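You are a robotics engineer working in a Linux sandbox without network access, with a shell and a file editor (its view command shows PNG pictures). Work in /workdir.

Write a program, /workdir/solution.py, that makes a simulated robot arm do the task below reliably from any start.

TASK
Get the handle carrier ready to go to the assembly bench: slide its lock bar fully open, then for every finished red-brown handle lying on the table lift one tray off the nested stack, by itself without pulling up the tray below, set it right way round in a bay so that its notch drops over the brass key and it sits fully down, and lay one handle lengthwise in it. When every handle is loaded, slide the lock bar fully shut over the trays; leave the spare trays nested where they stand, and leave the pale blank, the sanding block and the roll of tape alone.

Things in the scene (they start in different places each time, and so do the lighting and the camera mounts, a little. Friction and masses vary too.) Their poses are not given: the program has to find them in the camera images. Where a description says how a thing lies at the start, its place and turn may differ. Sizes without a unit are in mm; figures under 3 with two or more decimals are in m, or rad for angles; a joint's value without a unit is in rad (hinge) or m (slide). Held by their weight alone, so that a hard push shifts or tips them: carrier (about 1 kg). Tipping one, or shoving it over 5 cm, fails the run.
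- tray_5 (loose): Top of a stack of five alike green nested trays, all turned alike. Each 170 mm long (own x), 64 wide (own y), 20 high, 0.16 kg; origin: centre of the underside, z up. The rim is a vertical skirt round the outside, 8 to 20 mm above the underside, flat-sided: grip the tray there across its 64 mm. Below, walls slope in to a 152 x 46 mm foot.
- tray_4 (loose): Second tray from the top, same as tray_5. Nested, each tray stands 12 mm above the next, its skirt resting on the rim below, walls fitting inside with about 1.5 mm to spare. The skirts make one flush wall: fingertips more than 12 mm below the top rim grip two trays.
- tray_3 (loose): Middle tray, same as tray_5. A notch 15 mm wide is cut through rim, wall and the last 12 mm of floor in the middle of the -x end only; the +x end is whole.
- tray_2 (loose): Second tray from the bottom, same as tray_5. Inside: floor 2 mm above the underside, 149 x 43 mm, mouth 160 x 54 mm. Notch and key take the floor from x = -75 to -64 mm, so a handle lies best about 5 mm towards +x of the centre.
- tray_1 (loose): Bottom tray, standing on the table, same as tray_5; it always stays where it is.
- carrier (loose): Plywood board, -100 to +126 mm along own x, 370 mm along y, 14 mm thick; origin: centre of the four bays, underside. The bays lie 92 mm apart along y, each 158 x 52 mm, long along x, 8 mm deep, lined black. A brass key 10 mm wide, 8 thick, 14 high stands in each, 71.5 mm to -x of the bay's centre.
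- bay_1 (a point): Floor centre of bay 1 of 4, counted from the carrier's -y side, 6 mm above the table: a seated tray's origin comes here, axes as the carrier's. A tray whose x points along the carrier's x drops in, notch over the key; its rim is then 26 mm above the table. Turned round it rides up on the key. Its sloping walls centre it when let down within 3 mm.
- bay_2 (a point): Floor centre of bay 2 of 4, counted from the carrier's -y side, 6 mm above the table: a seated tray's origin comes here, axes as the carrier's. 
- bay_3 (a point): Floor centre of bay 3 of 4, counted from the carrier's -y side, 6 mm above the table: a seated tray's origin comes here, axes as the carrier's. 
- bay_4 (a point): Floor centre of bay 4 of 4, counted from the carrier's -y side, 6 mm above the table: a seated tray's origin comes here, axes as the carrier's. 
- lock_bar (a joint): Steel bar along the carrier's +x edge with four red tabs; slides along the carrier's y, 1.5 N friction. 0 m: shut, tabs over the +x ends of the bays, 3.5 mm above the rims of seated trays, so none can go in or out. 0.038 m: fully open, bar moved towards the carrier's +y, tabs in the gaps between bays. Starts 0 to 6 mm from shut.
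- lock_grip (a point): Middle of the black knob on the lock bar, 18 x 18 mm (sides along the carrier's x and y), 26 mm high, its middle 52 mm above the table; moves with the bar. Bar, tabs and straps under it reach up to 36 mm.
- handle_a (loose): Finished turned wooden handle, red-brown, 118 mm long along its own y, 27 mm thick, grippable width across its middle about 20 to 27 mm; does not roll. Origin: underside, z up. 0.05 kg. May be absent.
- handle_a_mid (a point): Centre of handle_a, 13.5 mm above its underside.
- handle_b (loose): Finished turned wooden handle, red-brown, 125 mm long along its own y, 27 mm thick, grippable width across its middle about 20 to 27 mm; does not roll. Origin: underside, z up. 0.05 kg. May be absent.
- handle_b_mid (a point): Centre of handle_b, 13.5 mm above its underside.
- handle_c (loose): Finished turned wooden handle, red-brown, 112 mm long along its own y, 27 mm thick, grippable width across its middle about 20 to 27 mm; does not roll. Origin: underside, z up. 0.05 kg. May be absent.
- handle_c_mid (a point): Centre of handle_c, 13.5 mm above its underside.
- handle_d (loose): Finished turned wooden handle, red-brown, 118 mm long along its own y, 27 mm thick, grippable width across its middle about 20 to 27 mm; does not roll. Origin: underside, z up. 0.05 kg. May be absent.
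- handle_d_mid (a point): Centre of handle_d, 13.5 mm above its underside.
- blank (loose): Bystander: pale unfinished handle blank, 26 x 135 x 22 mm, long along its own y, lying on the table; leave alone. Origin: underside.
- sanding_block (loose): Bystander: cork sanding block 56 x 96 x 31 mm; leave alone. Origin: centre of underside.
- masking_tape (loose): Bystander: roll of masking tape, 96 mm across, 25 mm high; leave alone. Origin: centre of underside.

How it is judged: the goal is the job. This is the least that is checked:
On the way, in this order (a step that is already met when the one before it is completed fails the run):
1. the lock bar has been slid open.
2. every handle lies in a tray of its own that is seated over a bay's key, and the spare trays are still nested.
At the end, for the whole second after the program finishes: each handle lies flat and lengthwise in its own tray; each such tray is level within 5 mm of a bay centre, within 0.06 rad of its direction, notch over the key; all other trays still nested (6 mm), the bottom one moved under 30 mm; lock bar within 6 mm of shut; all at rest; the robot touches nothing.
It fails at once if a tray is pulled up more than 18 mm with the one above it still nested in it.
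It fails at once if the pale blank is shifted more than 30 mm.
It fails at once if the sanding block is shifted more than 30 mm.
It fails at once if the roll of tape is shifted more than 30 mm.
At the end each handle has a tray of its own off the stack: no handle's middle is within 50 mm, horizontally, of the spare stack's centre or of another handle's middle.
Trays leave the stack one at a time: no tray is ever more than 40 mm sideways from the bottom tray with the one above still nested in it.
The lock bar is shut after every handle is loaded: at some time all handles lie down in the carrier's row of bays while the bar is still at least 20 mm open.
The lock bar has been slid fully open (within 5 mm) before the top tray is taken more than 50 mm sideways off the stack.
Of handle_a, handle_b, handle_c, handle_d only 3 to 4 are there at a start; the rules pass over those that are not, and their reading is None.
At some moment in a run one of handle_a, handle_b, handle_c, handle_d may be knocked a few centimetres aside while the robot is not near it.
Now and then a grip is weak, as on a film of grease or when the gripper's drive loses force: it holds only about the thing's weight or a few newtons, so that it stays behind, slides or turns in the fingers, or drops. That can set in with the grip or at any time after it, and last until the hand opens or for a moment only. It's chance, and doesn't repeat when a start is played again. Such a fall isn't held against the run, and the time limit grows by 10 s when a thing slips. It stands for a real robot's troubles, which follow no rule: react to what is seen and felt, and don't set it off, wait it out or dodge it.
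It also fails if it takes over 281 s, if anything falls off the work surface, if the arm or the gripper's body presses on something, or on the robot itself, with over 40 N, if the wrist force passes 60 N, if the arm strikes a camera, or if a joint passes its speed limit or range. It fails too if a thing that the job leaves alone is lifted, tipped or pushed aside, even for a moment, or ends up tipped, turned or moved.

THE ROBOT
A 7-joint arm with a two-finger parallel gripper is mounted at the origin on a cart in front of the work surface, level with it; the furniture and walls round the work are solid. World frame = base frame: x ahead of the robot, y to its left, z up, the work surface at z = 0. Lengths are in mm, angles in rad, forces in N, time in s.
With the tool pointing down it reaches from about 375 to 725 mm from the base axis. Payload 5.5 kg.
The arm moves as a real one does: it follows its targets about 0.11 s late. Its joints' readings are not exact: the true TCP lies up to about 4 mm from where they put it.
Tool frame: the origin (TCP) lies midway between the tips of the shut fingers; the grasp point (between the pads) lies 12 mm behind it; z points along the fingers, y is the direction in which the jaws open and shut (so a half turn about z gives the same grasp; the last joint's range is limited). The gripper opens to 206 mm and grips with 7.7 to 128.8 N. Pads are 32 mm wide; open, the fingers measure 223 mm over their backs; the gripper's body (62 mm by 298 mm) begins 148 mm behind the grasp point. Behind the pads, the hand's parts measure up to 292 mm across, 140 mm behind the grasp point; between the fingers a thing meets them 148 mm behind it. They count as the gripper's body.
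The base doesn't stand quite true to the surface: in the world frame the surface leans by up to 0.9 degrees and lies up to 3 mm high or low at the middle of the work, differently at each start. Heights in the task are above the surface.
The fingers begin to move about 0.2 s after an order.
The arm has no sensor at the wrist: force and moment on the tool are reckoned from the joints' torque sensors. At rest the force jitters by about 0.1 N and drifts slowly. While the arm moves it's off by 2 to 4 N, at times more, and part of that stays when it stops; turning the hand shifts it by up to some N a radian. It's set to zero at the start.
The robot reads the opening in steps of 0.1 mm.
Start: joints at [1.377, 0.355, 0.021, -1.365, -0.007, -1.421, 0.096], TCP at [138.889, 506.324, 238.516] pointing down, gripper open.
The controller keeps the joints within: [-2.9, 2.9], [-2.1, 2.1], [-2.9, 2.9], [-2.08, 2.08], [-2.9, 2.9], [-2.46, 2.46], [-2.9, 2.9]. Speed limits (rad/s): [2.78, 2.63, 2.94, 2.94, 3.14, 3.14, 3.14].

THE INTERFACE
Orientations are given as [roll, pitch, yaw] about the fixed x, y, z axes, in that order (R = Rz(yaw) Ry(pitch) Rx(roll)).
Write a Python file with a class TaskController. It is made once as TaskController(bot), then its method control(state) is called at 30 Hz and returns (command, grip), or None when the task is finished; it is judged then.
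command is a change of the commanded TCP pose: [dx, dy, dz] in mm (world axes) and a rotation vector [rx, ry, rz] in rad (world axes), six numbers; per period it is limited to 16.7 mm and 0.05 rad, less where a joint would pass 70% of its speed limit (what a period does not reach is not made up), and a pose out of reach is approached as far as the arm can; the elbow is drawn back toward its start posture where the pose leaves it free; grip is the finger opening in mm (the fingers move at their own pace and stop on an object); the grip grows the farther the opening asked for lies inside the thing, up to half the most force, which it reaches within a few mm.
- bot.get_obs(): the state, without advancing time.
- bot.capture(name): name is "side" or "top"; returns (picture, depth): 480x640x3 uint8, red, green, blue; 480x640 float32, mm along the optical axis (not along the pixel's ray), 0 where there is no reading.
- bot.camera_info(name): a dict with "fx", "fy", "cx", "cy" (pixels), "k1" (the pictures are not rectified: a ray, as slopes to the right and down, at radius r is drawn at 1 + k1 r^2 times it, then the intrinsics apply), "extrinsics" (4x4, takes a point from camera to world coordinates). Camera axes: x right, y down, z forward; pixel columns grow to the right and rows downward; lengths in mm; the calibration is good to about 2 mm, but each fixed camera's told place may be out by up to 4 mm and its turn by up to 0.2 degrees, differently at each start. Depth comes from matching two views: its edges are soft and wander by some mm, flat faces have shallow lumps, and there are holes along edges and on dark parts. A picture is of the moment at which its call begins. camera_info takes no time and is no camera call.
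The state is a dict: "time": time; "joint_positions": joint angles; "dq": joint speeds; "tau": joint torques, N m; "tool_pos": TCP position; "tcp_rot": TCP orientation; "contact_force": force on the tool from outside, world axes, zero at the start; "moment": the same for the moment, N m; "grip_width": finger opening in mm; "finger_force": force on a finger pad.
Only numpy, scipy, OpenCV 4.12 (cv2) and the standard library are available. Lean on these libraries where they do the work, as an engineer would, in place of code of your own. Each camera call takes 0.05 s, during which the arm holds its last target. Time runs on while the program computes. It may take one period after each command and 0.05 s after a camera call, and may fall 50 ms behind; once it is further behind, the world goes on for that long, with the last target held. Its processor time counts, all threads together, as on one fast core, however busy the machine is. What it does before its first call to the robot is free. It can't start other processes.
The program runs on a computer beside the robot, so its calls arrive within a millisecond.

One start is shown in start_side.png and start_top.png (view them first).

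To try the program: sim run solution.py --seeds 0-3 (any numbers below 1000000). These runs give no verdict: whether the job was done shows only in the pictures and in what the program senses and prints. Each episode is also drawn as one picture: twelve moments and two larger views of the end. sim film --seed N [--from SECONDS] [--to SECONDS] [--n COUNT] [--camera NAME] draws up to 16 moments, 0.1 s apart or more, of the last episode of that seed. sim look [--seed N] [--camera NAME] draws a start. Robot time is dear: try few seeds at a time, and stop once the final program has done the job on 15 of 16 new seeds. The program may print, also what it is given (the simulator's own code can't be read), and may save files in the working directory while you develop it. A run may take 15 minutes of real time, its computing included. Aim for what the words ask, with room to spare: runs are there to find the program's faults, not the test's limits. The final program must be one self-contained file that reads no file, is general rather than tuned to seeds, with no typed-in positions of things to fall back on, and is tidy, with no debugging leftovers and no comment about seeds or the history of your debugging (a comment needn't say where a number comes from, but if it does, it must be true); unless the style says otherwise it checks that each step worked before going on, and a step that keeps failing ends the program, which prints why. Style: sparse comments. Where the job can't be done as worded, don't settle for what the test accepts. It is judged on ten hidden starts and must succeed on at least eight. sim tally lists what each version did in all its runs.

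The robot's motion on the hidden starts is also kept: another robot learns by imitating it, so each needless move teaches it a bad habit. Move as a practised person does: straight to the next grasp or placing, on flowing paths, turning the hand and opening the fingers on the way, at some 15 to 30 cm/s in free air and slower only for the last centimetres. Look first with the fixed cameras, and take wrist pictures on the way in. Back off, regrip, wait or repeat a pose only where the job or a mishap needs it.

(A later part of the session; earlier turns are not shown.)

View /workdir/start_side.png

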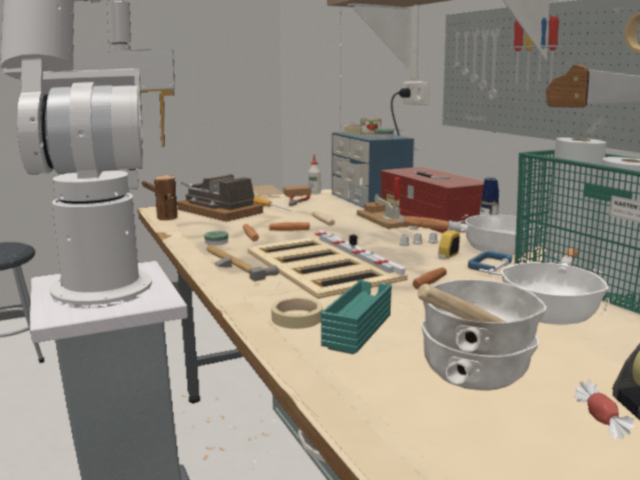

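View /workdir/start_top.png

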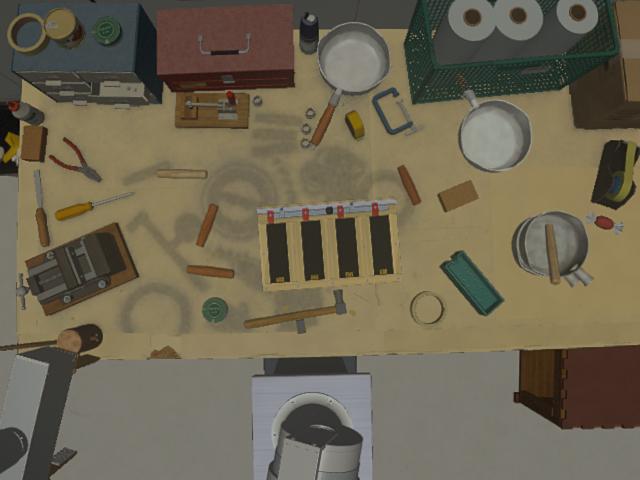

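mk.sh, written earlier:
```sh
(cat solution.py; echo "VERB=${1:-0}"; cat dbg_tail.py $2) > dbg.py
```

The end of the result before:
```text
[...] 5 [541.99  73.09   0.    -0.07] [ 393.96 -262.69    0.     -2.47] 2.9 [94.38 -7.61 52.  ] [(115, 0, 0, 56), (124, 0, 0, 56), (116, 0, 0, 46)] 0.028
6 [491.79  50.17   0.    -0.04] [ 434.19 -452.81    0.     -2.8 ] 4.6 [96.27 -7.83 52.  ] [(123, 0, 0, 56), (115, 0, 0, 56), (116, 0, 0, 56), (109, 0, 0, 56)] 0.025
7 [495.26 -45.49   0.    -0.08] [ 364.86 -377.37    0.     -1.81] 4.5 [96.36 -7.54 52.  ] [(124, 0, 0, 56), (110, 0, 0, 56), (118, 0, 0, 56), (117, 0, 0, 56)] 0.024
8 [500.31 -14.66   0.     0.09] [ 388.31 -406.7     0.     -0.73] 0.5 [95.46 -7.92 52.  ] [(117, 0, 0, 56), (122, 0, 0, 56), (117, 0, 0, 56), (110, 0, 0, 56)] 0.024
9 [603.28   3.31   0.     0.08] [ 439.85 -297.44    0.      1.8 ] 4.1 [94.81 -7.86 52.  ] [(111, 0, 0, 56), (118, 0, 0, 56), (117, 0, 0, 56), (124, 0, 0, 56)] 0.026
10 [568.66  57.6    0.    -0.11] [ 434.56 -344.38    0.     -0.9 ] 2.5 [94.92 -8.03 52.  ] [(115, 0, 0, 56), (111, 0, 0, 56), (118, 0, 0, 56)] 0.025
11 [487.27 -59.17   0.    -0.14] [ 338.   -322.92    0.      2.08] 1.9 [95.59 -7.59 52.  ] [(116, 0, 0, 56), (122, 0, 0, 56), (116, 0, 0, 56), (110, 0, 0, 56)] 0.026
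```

```bash
cd /workdir; sh mk.sh 1; sim run dbg.py --seeds 0-1
```

```text
seed 0: stopped at 103.65 s: the program stopped with an error, or used up its computing time (103.65 s, 0.1 s of it while the program computed)
  peaks (forces smoothed over 0.04 s; joint_speed as a share of its limit): {'wrist_N': 38.32, 'joint_speed': 0.57}
  printed:
    Traceback (most recent call last):
      File "/workdir/dbg.py", line 1034, in control
        pickle.dump((np.array(s.log),s.bot.pics,s.bot.camera_info('top'),s.scenes),open(fn,'wb'));return r
        ~~~~~~~~~~~^^^^^^^^^^^^^^^^^^^^^^^^^^^^^^^^^^^^^^^^^^^^^^^^^^^^^^^^^^^^^^^^^^^^^^^^^^^^^^
    OSError: [Errno 27] File too large
    0.0 n 3 stack [ 374.68 -384.65    0.      2.09] wrist -2.78 bar 3.1
    0.0    grip 42 [138.95 507.83 226.99   1.3 ] err [-0.01  0.02  0.  ] bar 3.1
    6.5    grip 44 [632.62 -80.88  58.62  -0.15] err [ -2.83   0.75 -17.3 ] bar 38.0
    10.2    grip 84 [ 374.68 -384.52   68.      2.09] err [ 0.    0.13 -0.85] bar 38.0
    11.2    grip 58 [ 375.72 -385.16   63.03    2.09] err [ 1.04 -0.52  2.53] bar 38.0
    11.2 the carrier is not ready for a tray
    11.2    grip 84 [ 375.14 -384.69   62.09    2.09] err [ 0.46 -0.04  1.59] bar 27.7
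    11.9    grip 42 [ 373.82 -382.85   62.1     2.09] err [ -0.87   1.79 -15.06] bar 27.7
    16.6    grip 84 [631.05 -66.21  58.66  -0.1 ] err [ -2.87   0.57 -17.27] bar 38.0
    19.6    grip 58 [ 374.54 -384.03   61.21    2.09] err [-0.14  0.61  0.71] bar 38.0
    23.1   trim [0. 0. 0. 0.] False
    24.1    grip 74 [547.76  40.21  23.71  -0.09] err [ 0.13  0.46 -0.6 ] bar 38.1
    24.4 the tray did not go fully down
    26.8 the tray in bay 4 is not seated
    26.8    grip 44 [413.   327.09 150.99  -0.09] err [0.19 0.32 2.39] bar 38.1
    29.9    grip 77 [553.12  39.46  29.88  -0.08] err [ 0.09  0.77 -0.85] bar 38.1
    30.9    grip 58 [553.87  39.31  25.89  -0.08] err [0.85 0.61 3.51] bar 38.1
    32.8   trim [0. 0. 0. 0.] False
    33.8    grip 74 [548.29  40.03  21.67  -0.09] err [ 0.3   0.29 -0.6 ] bar 38.1
    34.7    grip 56 [547.9   41.45  60.88  -0.09] err [ -0.09   1.69 -17.23] bar 38.4
    37.8    grip 12 [524.28 335.15   9.16   1.11] err [-0.09  0.24  0.66] bar 38.4
    42.0    grip 28 [552.76  39.65  18.47  -0.09] err [-0.23  0.35  0.47] bar 38.2
    43.0    grip 84 [553.64  39.63  61.62  -0.09] err [  0.66   0.35 -17.31] bar 38.6
    46.1    grip 58 [ 374.6  -383.76   49.08    2.09] err [-0.06  0.83  0.58] bar 38.6
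    49.7   trim [0. 0. 0. 0.] False
    49.8    grip 74 [538.57 -49.21  45.26  -0.09] err [-1.39  2.69 -2.4 ] bar 38.1
    50.1 the tray did not go fully down
    52.5 the tray in bay 3 is not seated
    52.5    grip 44 [434.54 297.08 141.31  -0.09] err [-0.   -0.18  1.32] bar 38.1
    55.5    grip 77 [544.3  -50.36  49.47  -0.09] err [-0.22  0.39 -0.85] bar 38.1
    56.5    grip 58 [545.97 -50.99  44.37  -0.09] err [-0.24 -0.09  2.15] bar 38.1
    58.5   trim [0. 0. 0. 0.] False
    60.0    grip 74 [540.35 -51.17  17.82  -0.09] err [ 0.38  0.72 -0.6 ] bar 38.1
    60.9    grip 56 [540.13 -51.62  61.78  -0.09] err [  0.16   0.29 -17.44] bar 38.9
    64.1    grip 12 [ 583.57 -388.85    9.21   -1.65] err [-0.09  0.54  0.71] bar 38.9
    68.5    grip 28 [545.92 -51.38  19.03  -0.09] err [1.17 0.36 1.03] bar 38.0
    69.4    grip 84 [545.41 -51.35  60.42  -0.09] err [  0.67   0.4  -18.5 ] bar 38.8
    72.6    grip 58 [ 374.15 -384.39   37.19    2.09] err [-0.47  0.11  0.69] bar 38.8
    76.3   trim [0. 0. 0. 0.] False
    77.3    grip 74 [ 532.28 -142.55   23.8    -0.09] err [ 0.41  0.31 -0.6 ] bar 38.0
    77.6 the tray did not go fully down
    80.5 the tray in bay 2 is not seated
    80.5    grip 44 [434.11 297.56 140.91  -0.09] err [-0.44  0.3   0.91] bar 37.9
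    84.0    grip 77 [ 536.53 -143.17   30.03   -0.09] err [ 0.16  1.24 -0.85] bar 37.9
    85.0    grip 58 [ 537.23 -143.83   25.27   -0.09] err [0.22 0.64 2.71] bar 37.9
    87.0   trim [0. 0. 0. 0.] False
    88.0    grip 74 [ 532.2  -142.     22.26   -0.09] err [ 0.41  0.83 -0.6 ] bar 37.9
    88.9    grip 56 [ 532.26 -142.42   61.5    -0.09] err [  0.47   0.39 -17.05] bar 37.4
    92.5    grip 12 [554.08 305.71   9.13   1.27] err [-0.14  0.21  0.63] bar 37.4
    97.3    grip 28 [ 536.33 -143.37   18.47   -0.09] err [-0.21  0.47  0.47] bar 38.3
    98.2    grip 42 [ 537.09 -143.67   61.6    -0.09] err [  0.53   0.16 -17.32] bar 37.3
    103.6 done: 3 handles loaded, lock bar shut
    103.6 off [-3.09 -1.77] {'stack': [-386.3, -4.9]} bar 1.3 car moved [ 3.05 12.29  0.05] stack moved [-0.07  0.32  0.  ]
    103.6  h 1 [ 8.38 -1.07  1.8 ] 0.01 116
    103.6  h 2 [ 6.9  -0.3   5.21] 0.01 110
    103.6  h 3 [8.65 0.85 2.71] -0.00 122
    103.6 data/r_374_-384.pkl
seed 1: ran (51.0 s, 0.1 s of it while the program computed)
  peaks (forces smoothed over 0.04 s; joint_speed as a share of its limit): {'wrist_N': 31.27, 'joint_speed': 0.22}
  printed:
    0.1 n 4 stack [ 401.7  -348.88    0.     -0.43] wrist -0.17 bar 5.1
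    0.1    grip 42 [135.34 506.29 231.09   1.3 ] err [-0.01  0.01  0.  ] bar 5.1
    6.0    grip 44 [559.11  61.58  58.8    0.13] err [ -3.08  -0.15 -17.12] bar 38.0
    9.1    grip 84 [ 401.84 -348.48   68.     -0.43] err [ 0.14  0.4  -0.85] bar 38.0
    10.1    grip 58 [ 401.87 -348.4    63.65   -0.43] err [0.17 0.48 3.15] bar 38.0
    13.7   trim [-0.83 -0.84  0.   -0.46] True
    14.1    grip 74 [456.3  143.66  39.75   0.13] err [ 2.47  1.07 -2.4 ] bar 43.0
    14.4 the tray did not go fully down
    16.7 the tray in bay 4 is not seated
    16.7    grip 44 [327.2  409.46 178.62   0.13] err [-0.93  0.84  0.86] bar 42.3
    19.8    grip 77 [452.32 143.42  37.13   0.13] err [ 0.21  0.3  -0.85] bar 42.3
    20.8    grip 58 [455.31 144.92  33.22   0.13] err [2.86 1.75 3.6 ] bar 42.3
    22.6   trim [ 0.72 -0.68  0.   -0.73] True
    23.0    grip 74 [456.62 143.89  39.75   0.13] err [ 1.61  1.19 -2.4 ] bar 42.3
    23.4 the tray did not go fully down
    25.6 the tray in bay 4 is not seated
    25.6    grip 44 [328.39 408.76 178.72   0.13] err [0.07 0.3  1.01] bar 43.0
    28.6    grip 77 [450.92 143.1   37.08   0.13] err [ 0.1   0.35 -0.85] bar 43.0
    29.6    grip 58 [452.93 144.11  32.71   0.13] err [1.7  1.3  3.13] bar 43.0
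    31.5   trim [ 0.33 -0.79  0.   -0.47] True
    31.9    grip 74 [456.5  143.89  39.75   0.13] err [ 1.79  1.27 -2.4 ] bar 43.0
    32.2 the tray did not go fully down
    34.4 the tray in bay 4 is not seated
    34.4    grip 44 [328.42 408.72 178.73   0.13] err [0.1  0.25 1.02] bar 42.9
    37.4    grip 77 [451.34 143.05  37.42   0.14] err [ 0.13  0.38 -0.85] bar 42.9
    38.4    grip 58 [453.67 143.76  33.22   0.14] err [2.14 1.04 3.31] bar 42.9
    40.2   trim [ 0.47 -0.72  0.   -0.62] True
    40.6    grip 74 [457.   144.13  42.62   0.13] err [ 2.27  1.33 -2.4 ] bar 42.9
    40.9 the tray did not go fully down
    43.1 the tray in bay 4 is not seated
    43.1    grip 44 [328.28 408.86 178.81   0.13] err [0.11 0.27 1.05] bar 43.4
    46.1    grip 77 [451.69 143.07  38.1    0.14] err [ 0.17  0.45 -0.85] bar 43.4
    47.1    grip 58 [452.97 143.95  33.88   0.14] err [1.45 1.33 3.28] bar 43.4
    48.9   trim [ 0.46 -0.66  0.   -0.35] True
    49.4    grip 74 [456.64 143.85  38.25   0.13] err [ 1.79  1.19 -1.32] bar 43.4
    49.7 the tray did not go fully down
    49.7 giving up: again and again, the tray did not go fully down
    49.7 off [ 0.92 -4.78] {'stack': [-353.3, -0.8]} bar 43.4 car moved [0. 0. 0.] stack moved [0.18 0.4  0.  ]
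    49.7 data/r_401_-348.pkl
seed 0 drawn, picture: /workdir/pics/film_17_0.png
seed 1 drawn, picture: /workdir/pics/film_17_1.png
2 run
```

```bash
cd /workdir; cat > lg.py <<'E'
import sys,pickle,numpy as np
np.set_printoptions(precision=2,suppress=True,linewidth=190)
L=pickle.load(open(sys.argv[1],'rb'))[0]
for w in sys.argv[2:]:
  a,b,n=map(float,w.split(','));print()
  for l in L[(L[:,0]>a)&(L[:,0]<b)][::int(n)]:print(' '.join('%6.1f'%v if i not in(0,4,13) else '%5.2f'%v for i,v in enumerate(l)))
E
ls -la data/r_*; python3 lg.py data/r_401_-348.pkl 3.2,6,2 9,11,2 13.4,14.4,2
python3 - <<'E'
import pickle,cv2,numpy as np
L,P,ci,S=pickle.load(open('data/r_401_-348.pkl','rb'))
ims=[cv2.resize(p[2][0][180:310,210:400,::-1],None,fx=5,fy=5,interpolation=cv2.INTER_CUBIC) for p in P if p[1]=='top']
cv2.imwrite('pics/a.png',np.vstack([np.hstack(ims[:2]),np.hstack([ims[2],ims[4]])]))
E
```

View /workdir/pics/a.png

```text
-rw-r--r-- 1 agent agent 67108864 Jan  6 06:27 data/r_374_-384.pkl
-rw-r--r-- 1 agent agent 39186934 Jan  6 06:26 data/r_401_-348.pkl

 3.23  568.6   16.6   72.5  0.13   -0.6   -0.4   15.1   -3.1    0.2    1.6   42.0   42.1  0.00
 3.30  568.6   16.6   66.5  0.13    1.6    0.8   14.9   -2.8    0.2    1.6   42.0   42.1  0.00
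 3.37  568.6   16.6   60.5  0.13    1.1    1.7   14.0   -3.7    1.5    1.3   42.0   42.1  0.00
 3.43  568.6   16.6   54.9  0.13   -0.4    2.0   12.6   -3.6    1.2    1.3   42.0   42.1  0.00
 3.50  568.6   16.6   50.7  0.13   -1.2    1.9   10.1   -3.0    1.3    0.1   42.0   42.1  0.00
 3.57  568.6   16.6   48.6  0.13   -1.4    1.5    6.5   -2.5    1.5   -0.1   42.0   42.1  0.00
 3.63  568.5   16.8   48.0  0.13   -1.4    0.9    2.7   -2.4    1.2   -0.7   42.0   42.1  0.00
 3.70  568.4   18.1   48.0  0.13   -1.1   -0.7    0.2   -2.9    1.1   -1.0   42.0   42.1  0.00
 3.77  568.0   20.6   48.0  0.13   -0.5   -3.2   -0.7   -3.0    1.4   -0.4   42.0   42.1  0.00
 3.83  567.7   23.2   48.0  0.13    0.0   -5.1   -1.3   -3.1    1.0   -0.6   42.0   42.1  0.00
 3.90  567.3   25.8   48.0  0.13    0.2   -6.3   -2.0   -3.1    1.2   -0.2   42.0   42.1  0.00
 3.97  567.0   28.5   48.0  0.13    0.1   -7.4   -2.2   -3.0    0.3   -0.5   42.0   42.1  0.00
 4.03  566.6   31.1   48.0  0.13    0.0   -8.1   -1.8   -3.6    0.4   -0.8   42.0   42.1  0.00
 4.10  566.3   33.8   48.0  0.13    0.2   -8.2   -1.0   -3.4   -1.2   -2.9   42.0   42.1  0.81
 4.17  565.9   36.4   48.0  0.13    0.4   -7.5   -0.4   -3.5   -1.3   -2.3   42.0   42.1  0.79
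 4.23  565.5   39.1   48.0  0.13    0.7   -6.6    0.1   -3.3   -1.8   -2.6   42.0   42.1  0.76
 4.30  565.2   41.7   48.0  0.13    0.8   -5.7    0.3   -3.6   -1.2   -1.8   42.0   42.1  0.71
 4.37  564.8   44.3   48.0  0.13    0.9   -5.1    0.4   -4.1   -1.1   -2.3   42.0   42.1  0.69
 4.43  564.5   46.9   48.0  0.13    0.9   -4.7    0.4   -4.0   -1.7   -2.4   42.0   42.1  0.72
 4.50  564.2   49.2   48.0  0.13    0.8   -4.3    0.4   -3.5   -2.4   -1.8   42.0   42.1  0.75
 4.57  563.9   51.5   48.0  0.13    0.7   -4.0    0.4   -3.4   -1.9   -2.4   42.0   42.1  0.73
 4.63  563.6   53.8   48.0  0.13    0.7   -3.9    0.4   -3.7   -2.3   -1.8   42.0   42.1  0.72
 4.70  563.3   55.9   48.0  0.13    0.7   -3.8    0.4   -4.0   -2.2   -2.0   42.0   42.1  0.71
 4.77  563.1   57.0   48.0  0.13    0.5   -2.7    0.4   -3.7   -1.6   -1.6   42.0   42.1  0.71
 4.83  563.1   57.2   48.0  0.13    0.3   -0.8    0.4   -3.4   -1.3   -1.0   42.0   42.1  0.67
 4.90  563.1   57.2   48.0  0.13    0.1    0.5    0.4   -3.3   -1.8   -0.7   42.0   42.1  0.64
 4.97  563.1   57.2   48.0  0.13   -0.0    1.5    0.4   -3.3   -2.8   -1.2   42.0   42.1  0.77
 5.03  563.1   57.2   48.0  0.13   -0.1    2.4    0.4   -3.3   -2.4   -0.9   42.0   42.1  0.72
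 5.10  563.1   57.2   48.0  0.13   -0.2    3.2    0.4   -3.3   -1.8   -0.8   42.0   42.1  0.69
 5.17  563.1   57.2   48.0  0.13   -0.2    3.4    0.4   -3.5   -1.2   -0.0   42.0   42.1  0.41
 5.23  563.1   57.2   48.0  0.13   -0.1    3.1    0.4   -3.3    0.2    0.7   42.0   42.1  0.00
 5.30  563.1   57.2   48.0  0.13    0.1    2.4    0.5   -3.5    0.3    0.8   42.0   42.1  0.00
 5.37  563.1   57.2   48.0  0.13    0.1    1.7    0.5   -3.4    0.6    1.0   42.0   42.1  0.00
 5.43  563.1   57.1   48.0  0.13    0.1    1.1    0.5   -3.5    0.4    1.0   42.0   42.1  0.00
 5.50  563.1   57.0   48.0  0.13    0.1    0.8    0.4   -3.6    0.6    1.0   42.0   42.1  0.00
 5.62  563.1   57.0   48.6  0.13    0.1    0.6   -0.2   -3.7    0.9    1.0   42.0   42.1  0.00
 5.68  563.1   57.0   50.6  0.13    0.1    0.4   -2.2   -3.8    0.9    0.9   42.0   42.1  0.00
 5.75  563.1   57.0   54.7  0.13    0.6    0.3   -5.7   -3.8    0.7    0.7   42.0   42.1  0.00
 5.82  563.1   57.0   60.7  0.13    1.3    0.4  -10.3   -2.4    0.5   -0.1   42.0   42.1  0.00
 5.88  563.1   57.0   68.1  0.13   -1.0    0.1  -14.8   -3.9    0.6   -1.6   42.0   42.1  0.00
 5.95  563.1   57.0   75.9  0.13   -3.1   -0.2  -17.1   -5.2    1.0   -1.9   44.0   42.1  0.00

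 9.02  402.6 -353.7   66.4 -0.43    0.1    0.5    2.0   -5.3    1.9    1.5   44.0   44.0  0.00
 9.08  402.6 -353.7   65.5 -0.43    0.1    0.4    2.1   -4.9    1.7    1.6   44.0   44.0  0.00
 9.15  402.6 -353.7   68.1 -0.43    0.2    0.4   -1.3   -5.2    2.8   13.3   84.0   44.0  5.80
 9.22  402.6 -353.7   68.3 -0.43    0.1    0.3   -1.8   -5.3    5.8   25.3   84.0   44.0 11.64
 9.28  402.6 -353.7   68.9 -0.43    0.3   -0.0   -2.3   -6.0    4.0   19.5   84.0   44.0  9.08
 9.35  402.6 -353.7   69.4 -0.43    0.4   -0.5   -2.6   -4.8    1.0    6.8   84.0   46.9  2.57
 9.42  402.6 -353.7   69.6 -0.43    0.7   -0.7   -2.6   -5.3    1.9    1.3   84.0   59.8  0.00
 9.48  402.6 -353.7   69.7 -0.43    1.3   -0.8   -2.3   -5.3    1.9    0.6   84.0   75.3  0.00
 9.55  402.6 -353.7   69.7 -0.43    1.6   -0.8   -1.6   -5.0    1.9    0.8   84.0   81.9  0.00
 9.62  402.6 -353.7   69.2 -0.43    1.2   -0.4   -0.4   -5.1    2.1    0.9   84.0   83.5  0.00
 9.68  402.6 -353.7   67.8 -0.43    0.9   -0.2    1.4   -4.8    1.9    0.9   84.0   83.9  0.00
 9.75  402.6 -353.7   65.9 -0.43    0.5    0.1    3.2   -4.7    1.8    1.6   84.0   84.0  0.00
 9.82  402.6 -353.7   64.1 -0.43   -0.4    0.9    4.2   -4.8    1.2    1.5   84.0   84.0  0.00
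 9.88  402.6 -353.7   62.2 -0.43   -1.4    1.7    5.0   -5.7    1.7    1.0   84.0   84.0  0.00
 9.95  402.6 -353.7   60.6 -0.43   -0.9    1.3    5.4   -5.6    1.3    0.8   84.0   84.0  0.00
10.02  402.6 -353.7   59.8 -0.43   -0.1    0.7    5.1   -5.6    1.5    0.9   84.0   84.0  0.00
10.08  402.6 -353.7   59.7 -0.43    0.2    0.5    3.9   -5.1    1.3    1.2   84.0   84.0  0.00
10.15  402.6 -353.7   59.7 -0.43    0.1    0.5    2.5   -4.9    1.4    1.5   58.0   84.0  0.00
10.27  402.6 -353.7   59.7 -0.43    0.1    0.6    1.2   -4.6    1.2    1.0   58.0   84.0  0.00
10.33  402.6 -353.7   59.7 -0.43    0.2    0.4    1.0   -4.8    1.2    1.0   58.0   83.0  0.00
10.40  402.6 -353.7   59.7 -0.43    0.3    0.3    0.9   -4.0    3.1    1.5   58.0   71.9  0.07
10.47  402.6 -353.7   59.7 -0.43    0.3    0.4    0.5   -4.4    1.8    2.4   58.0   63.3 64.46
10.53  402.6 -353.7   60.5 -0.43    0.2    0.3   -0.5   -3.8    2.6   12.5   58.0   63.3 64.42
10.60  402.6 -353.7   62.7 -0.43    0.3    0.2   -2.8   -5.3    4.7   17.9   58.0   63.3 64.43
10.67  402.6 -353.7   65.7 -0.43    0.4    0.0   -5.8   -5.4    5.2   21.6   58.0   63.3 64.43
10.73  402.6 -353.7   68.6 -0.43    0.3   -0.0   -8.6   -1.8    1.5    8.5   58.0   63.3 64.41
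10.80  402.6 -353.7   70.9 -0.43   -1.1    1.0   -9.9   -3.6    0.9   -1.6   58.0   63.3 64.39
10.87  402.6 -353.7   72.5 -0.43   -2.7    2.3   -9.2   -3.8    2.2   -2.0   58.0   63.3 64.40
10.93  402.6 -353.7   75.2 -0.43   -2.3    2.1   -8.4   -4.2    1.9   -2.8   58.0   63.3 64.40

13.43  455.4  138.4   58.1  0.13    2.2    3.8   16.8   -2.1    2.1    1.3   58.0   63.3 64.40
13.50  455.4  138.4   51.8  0.13    2.2    2.2   15.2   -2.3    1.9    1.0   58.0   63.3 64.40
13.57  455.4  138.4   47.2  0.13    0.6   -0.5   11.5   -2.5    0.3   -1.0   58.0   63.3 64.40
13.63  455.4  138.4   44.6  0.13   -0.8   -2.4    6.8   -3.3   -0.1   -2.0   58.0   63.3 64.40
13.70  455.4  138.4   43.7  0.13   -1.5   -3.0    2.6   -3.2    0.2   -2.3   58.0   63.3 64.40
13.82  455.3  138.4   43.0  0.13   -1.3   -1.4    0.3   -2.4    0.8   -2.1   58.0   63.3 64.40
13.88  455.2  138.3   41.0  0.13   -1.0   -0.7    2.2   -3.2    0.8   -2.0   58.0   63.3 64.40
13.95  455.1  138.1   38.4  0.13   -0.4    0.0    4.7   -3.7    0.8   -1.6   58.0   63.3 64.40
14.02  454.9  138.0   35.7  0.13    1.0    0.6    6.4   -3.5    0.7   -1.1   58.0   63.3 64.40
14.08  454.8  137.8   33.1  0.13    2.1    1.0    7.1   -4.9    0.6    1.6   58.0   63.3 64.40
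14.15  454.8  137.8   41.3  0.13    2.6    1.0   -3.8   -5.5    0.7   11.3   74.0   63.3 64.42
14.27  454.8  137.8   41.3  0.13    0.0    0.1   -4.6   -3.0    1.2   -1.8   74.0   63.3 64.40
14.33  454.8  137.8   41.3  0.13   -1.8   -0.4   -3.9   -3.8    0.7   -0.3   74.0   64.3  0.00
```

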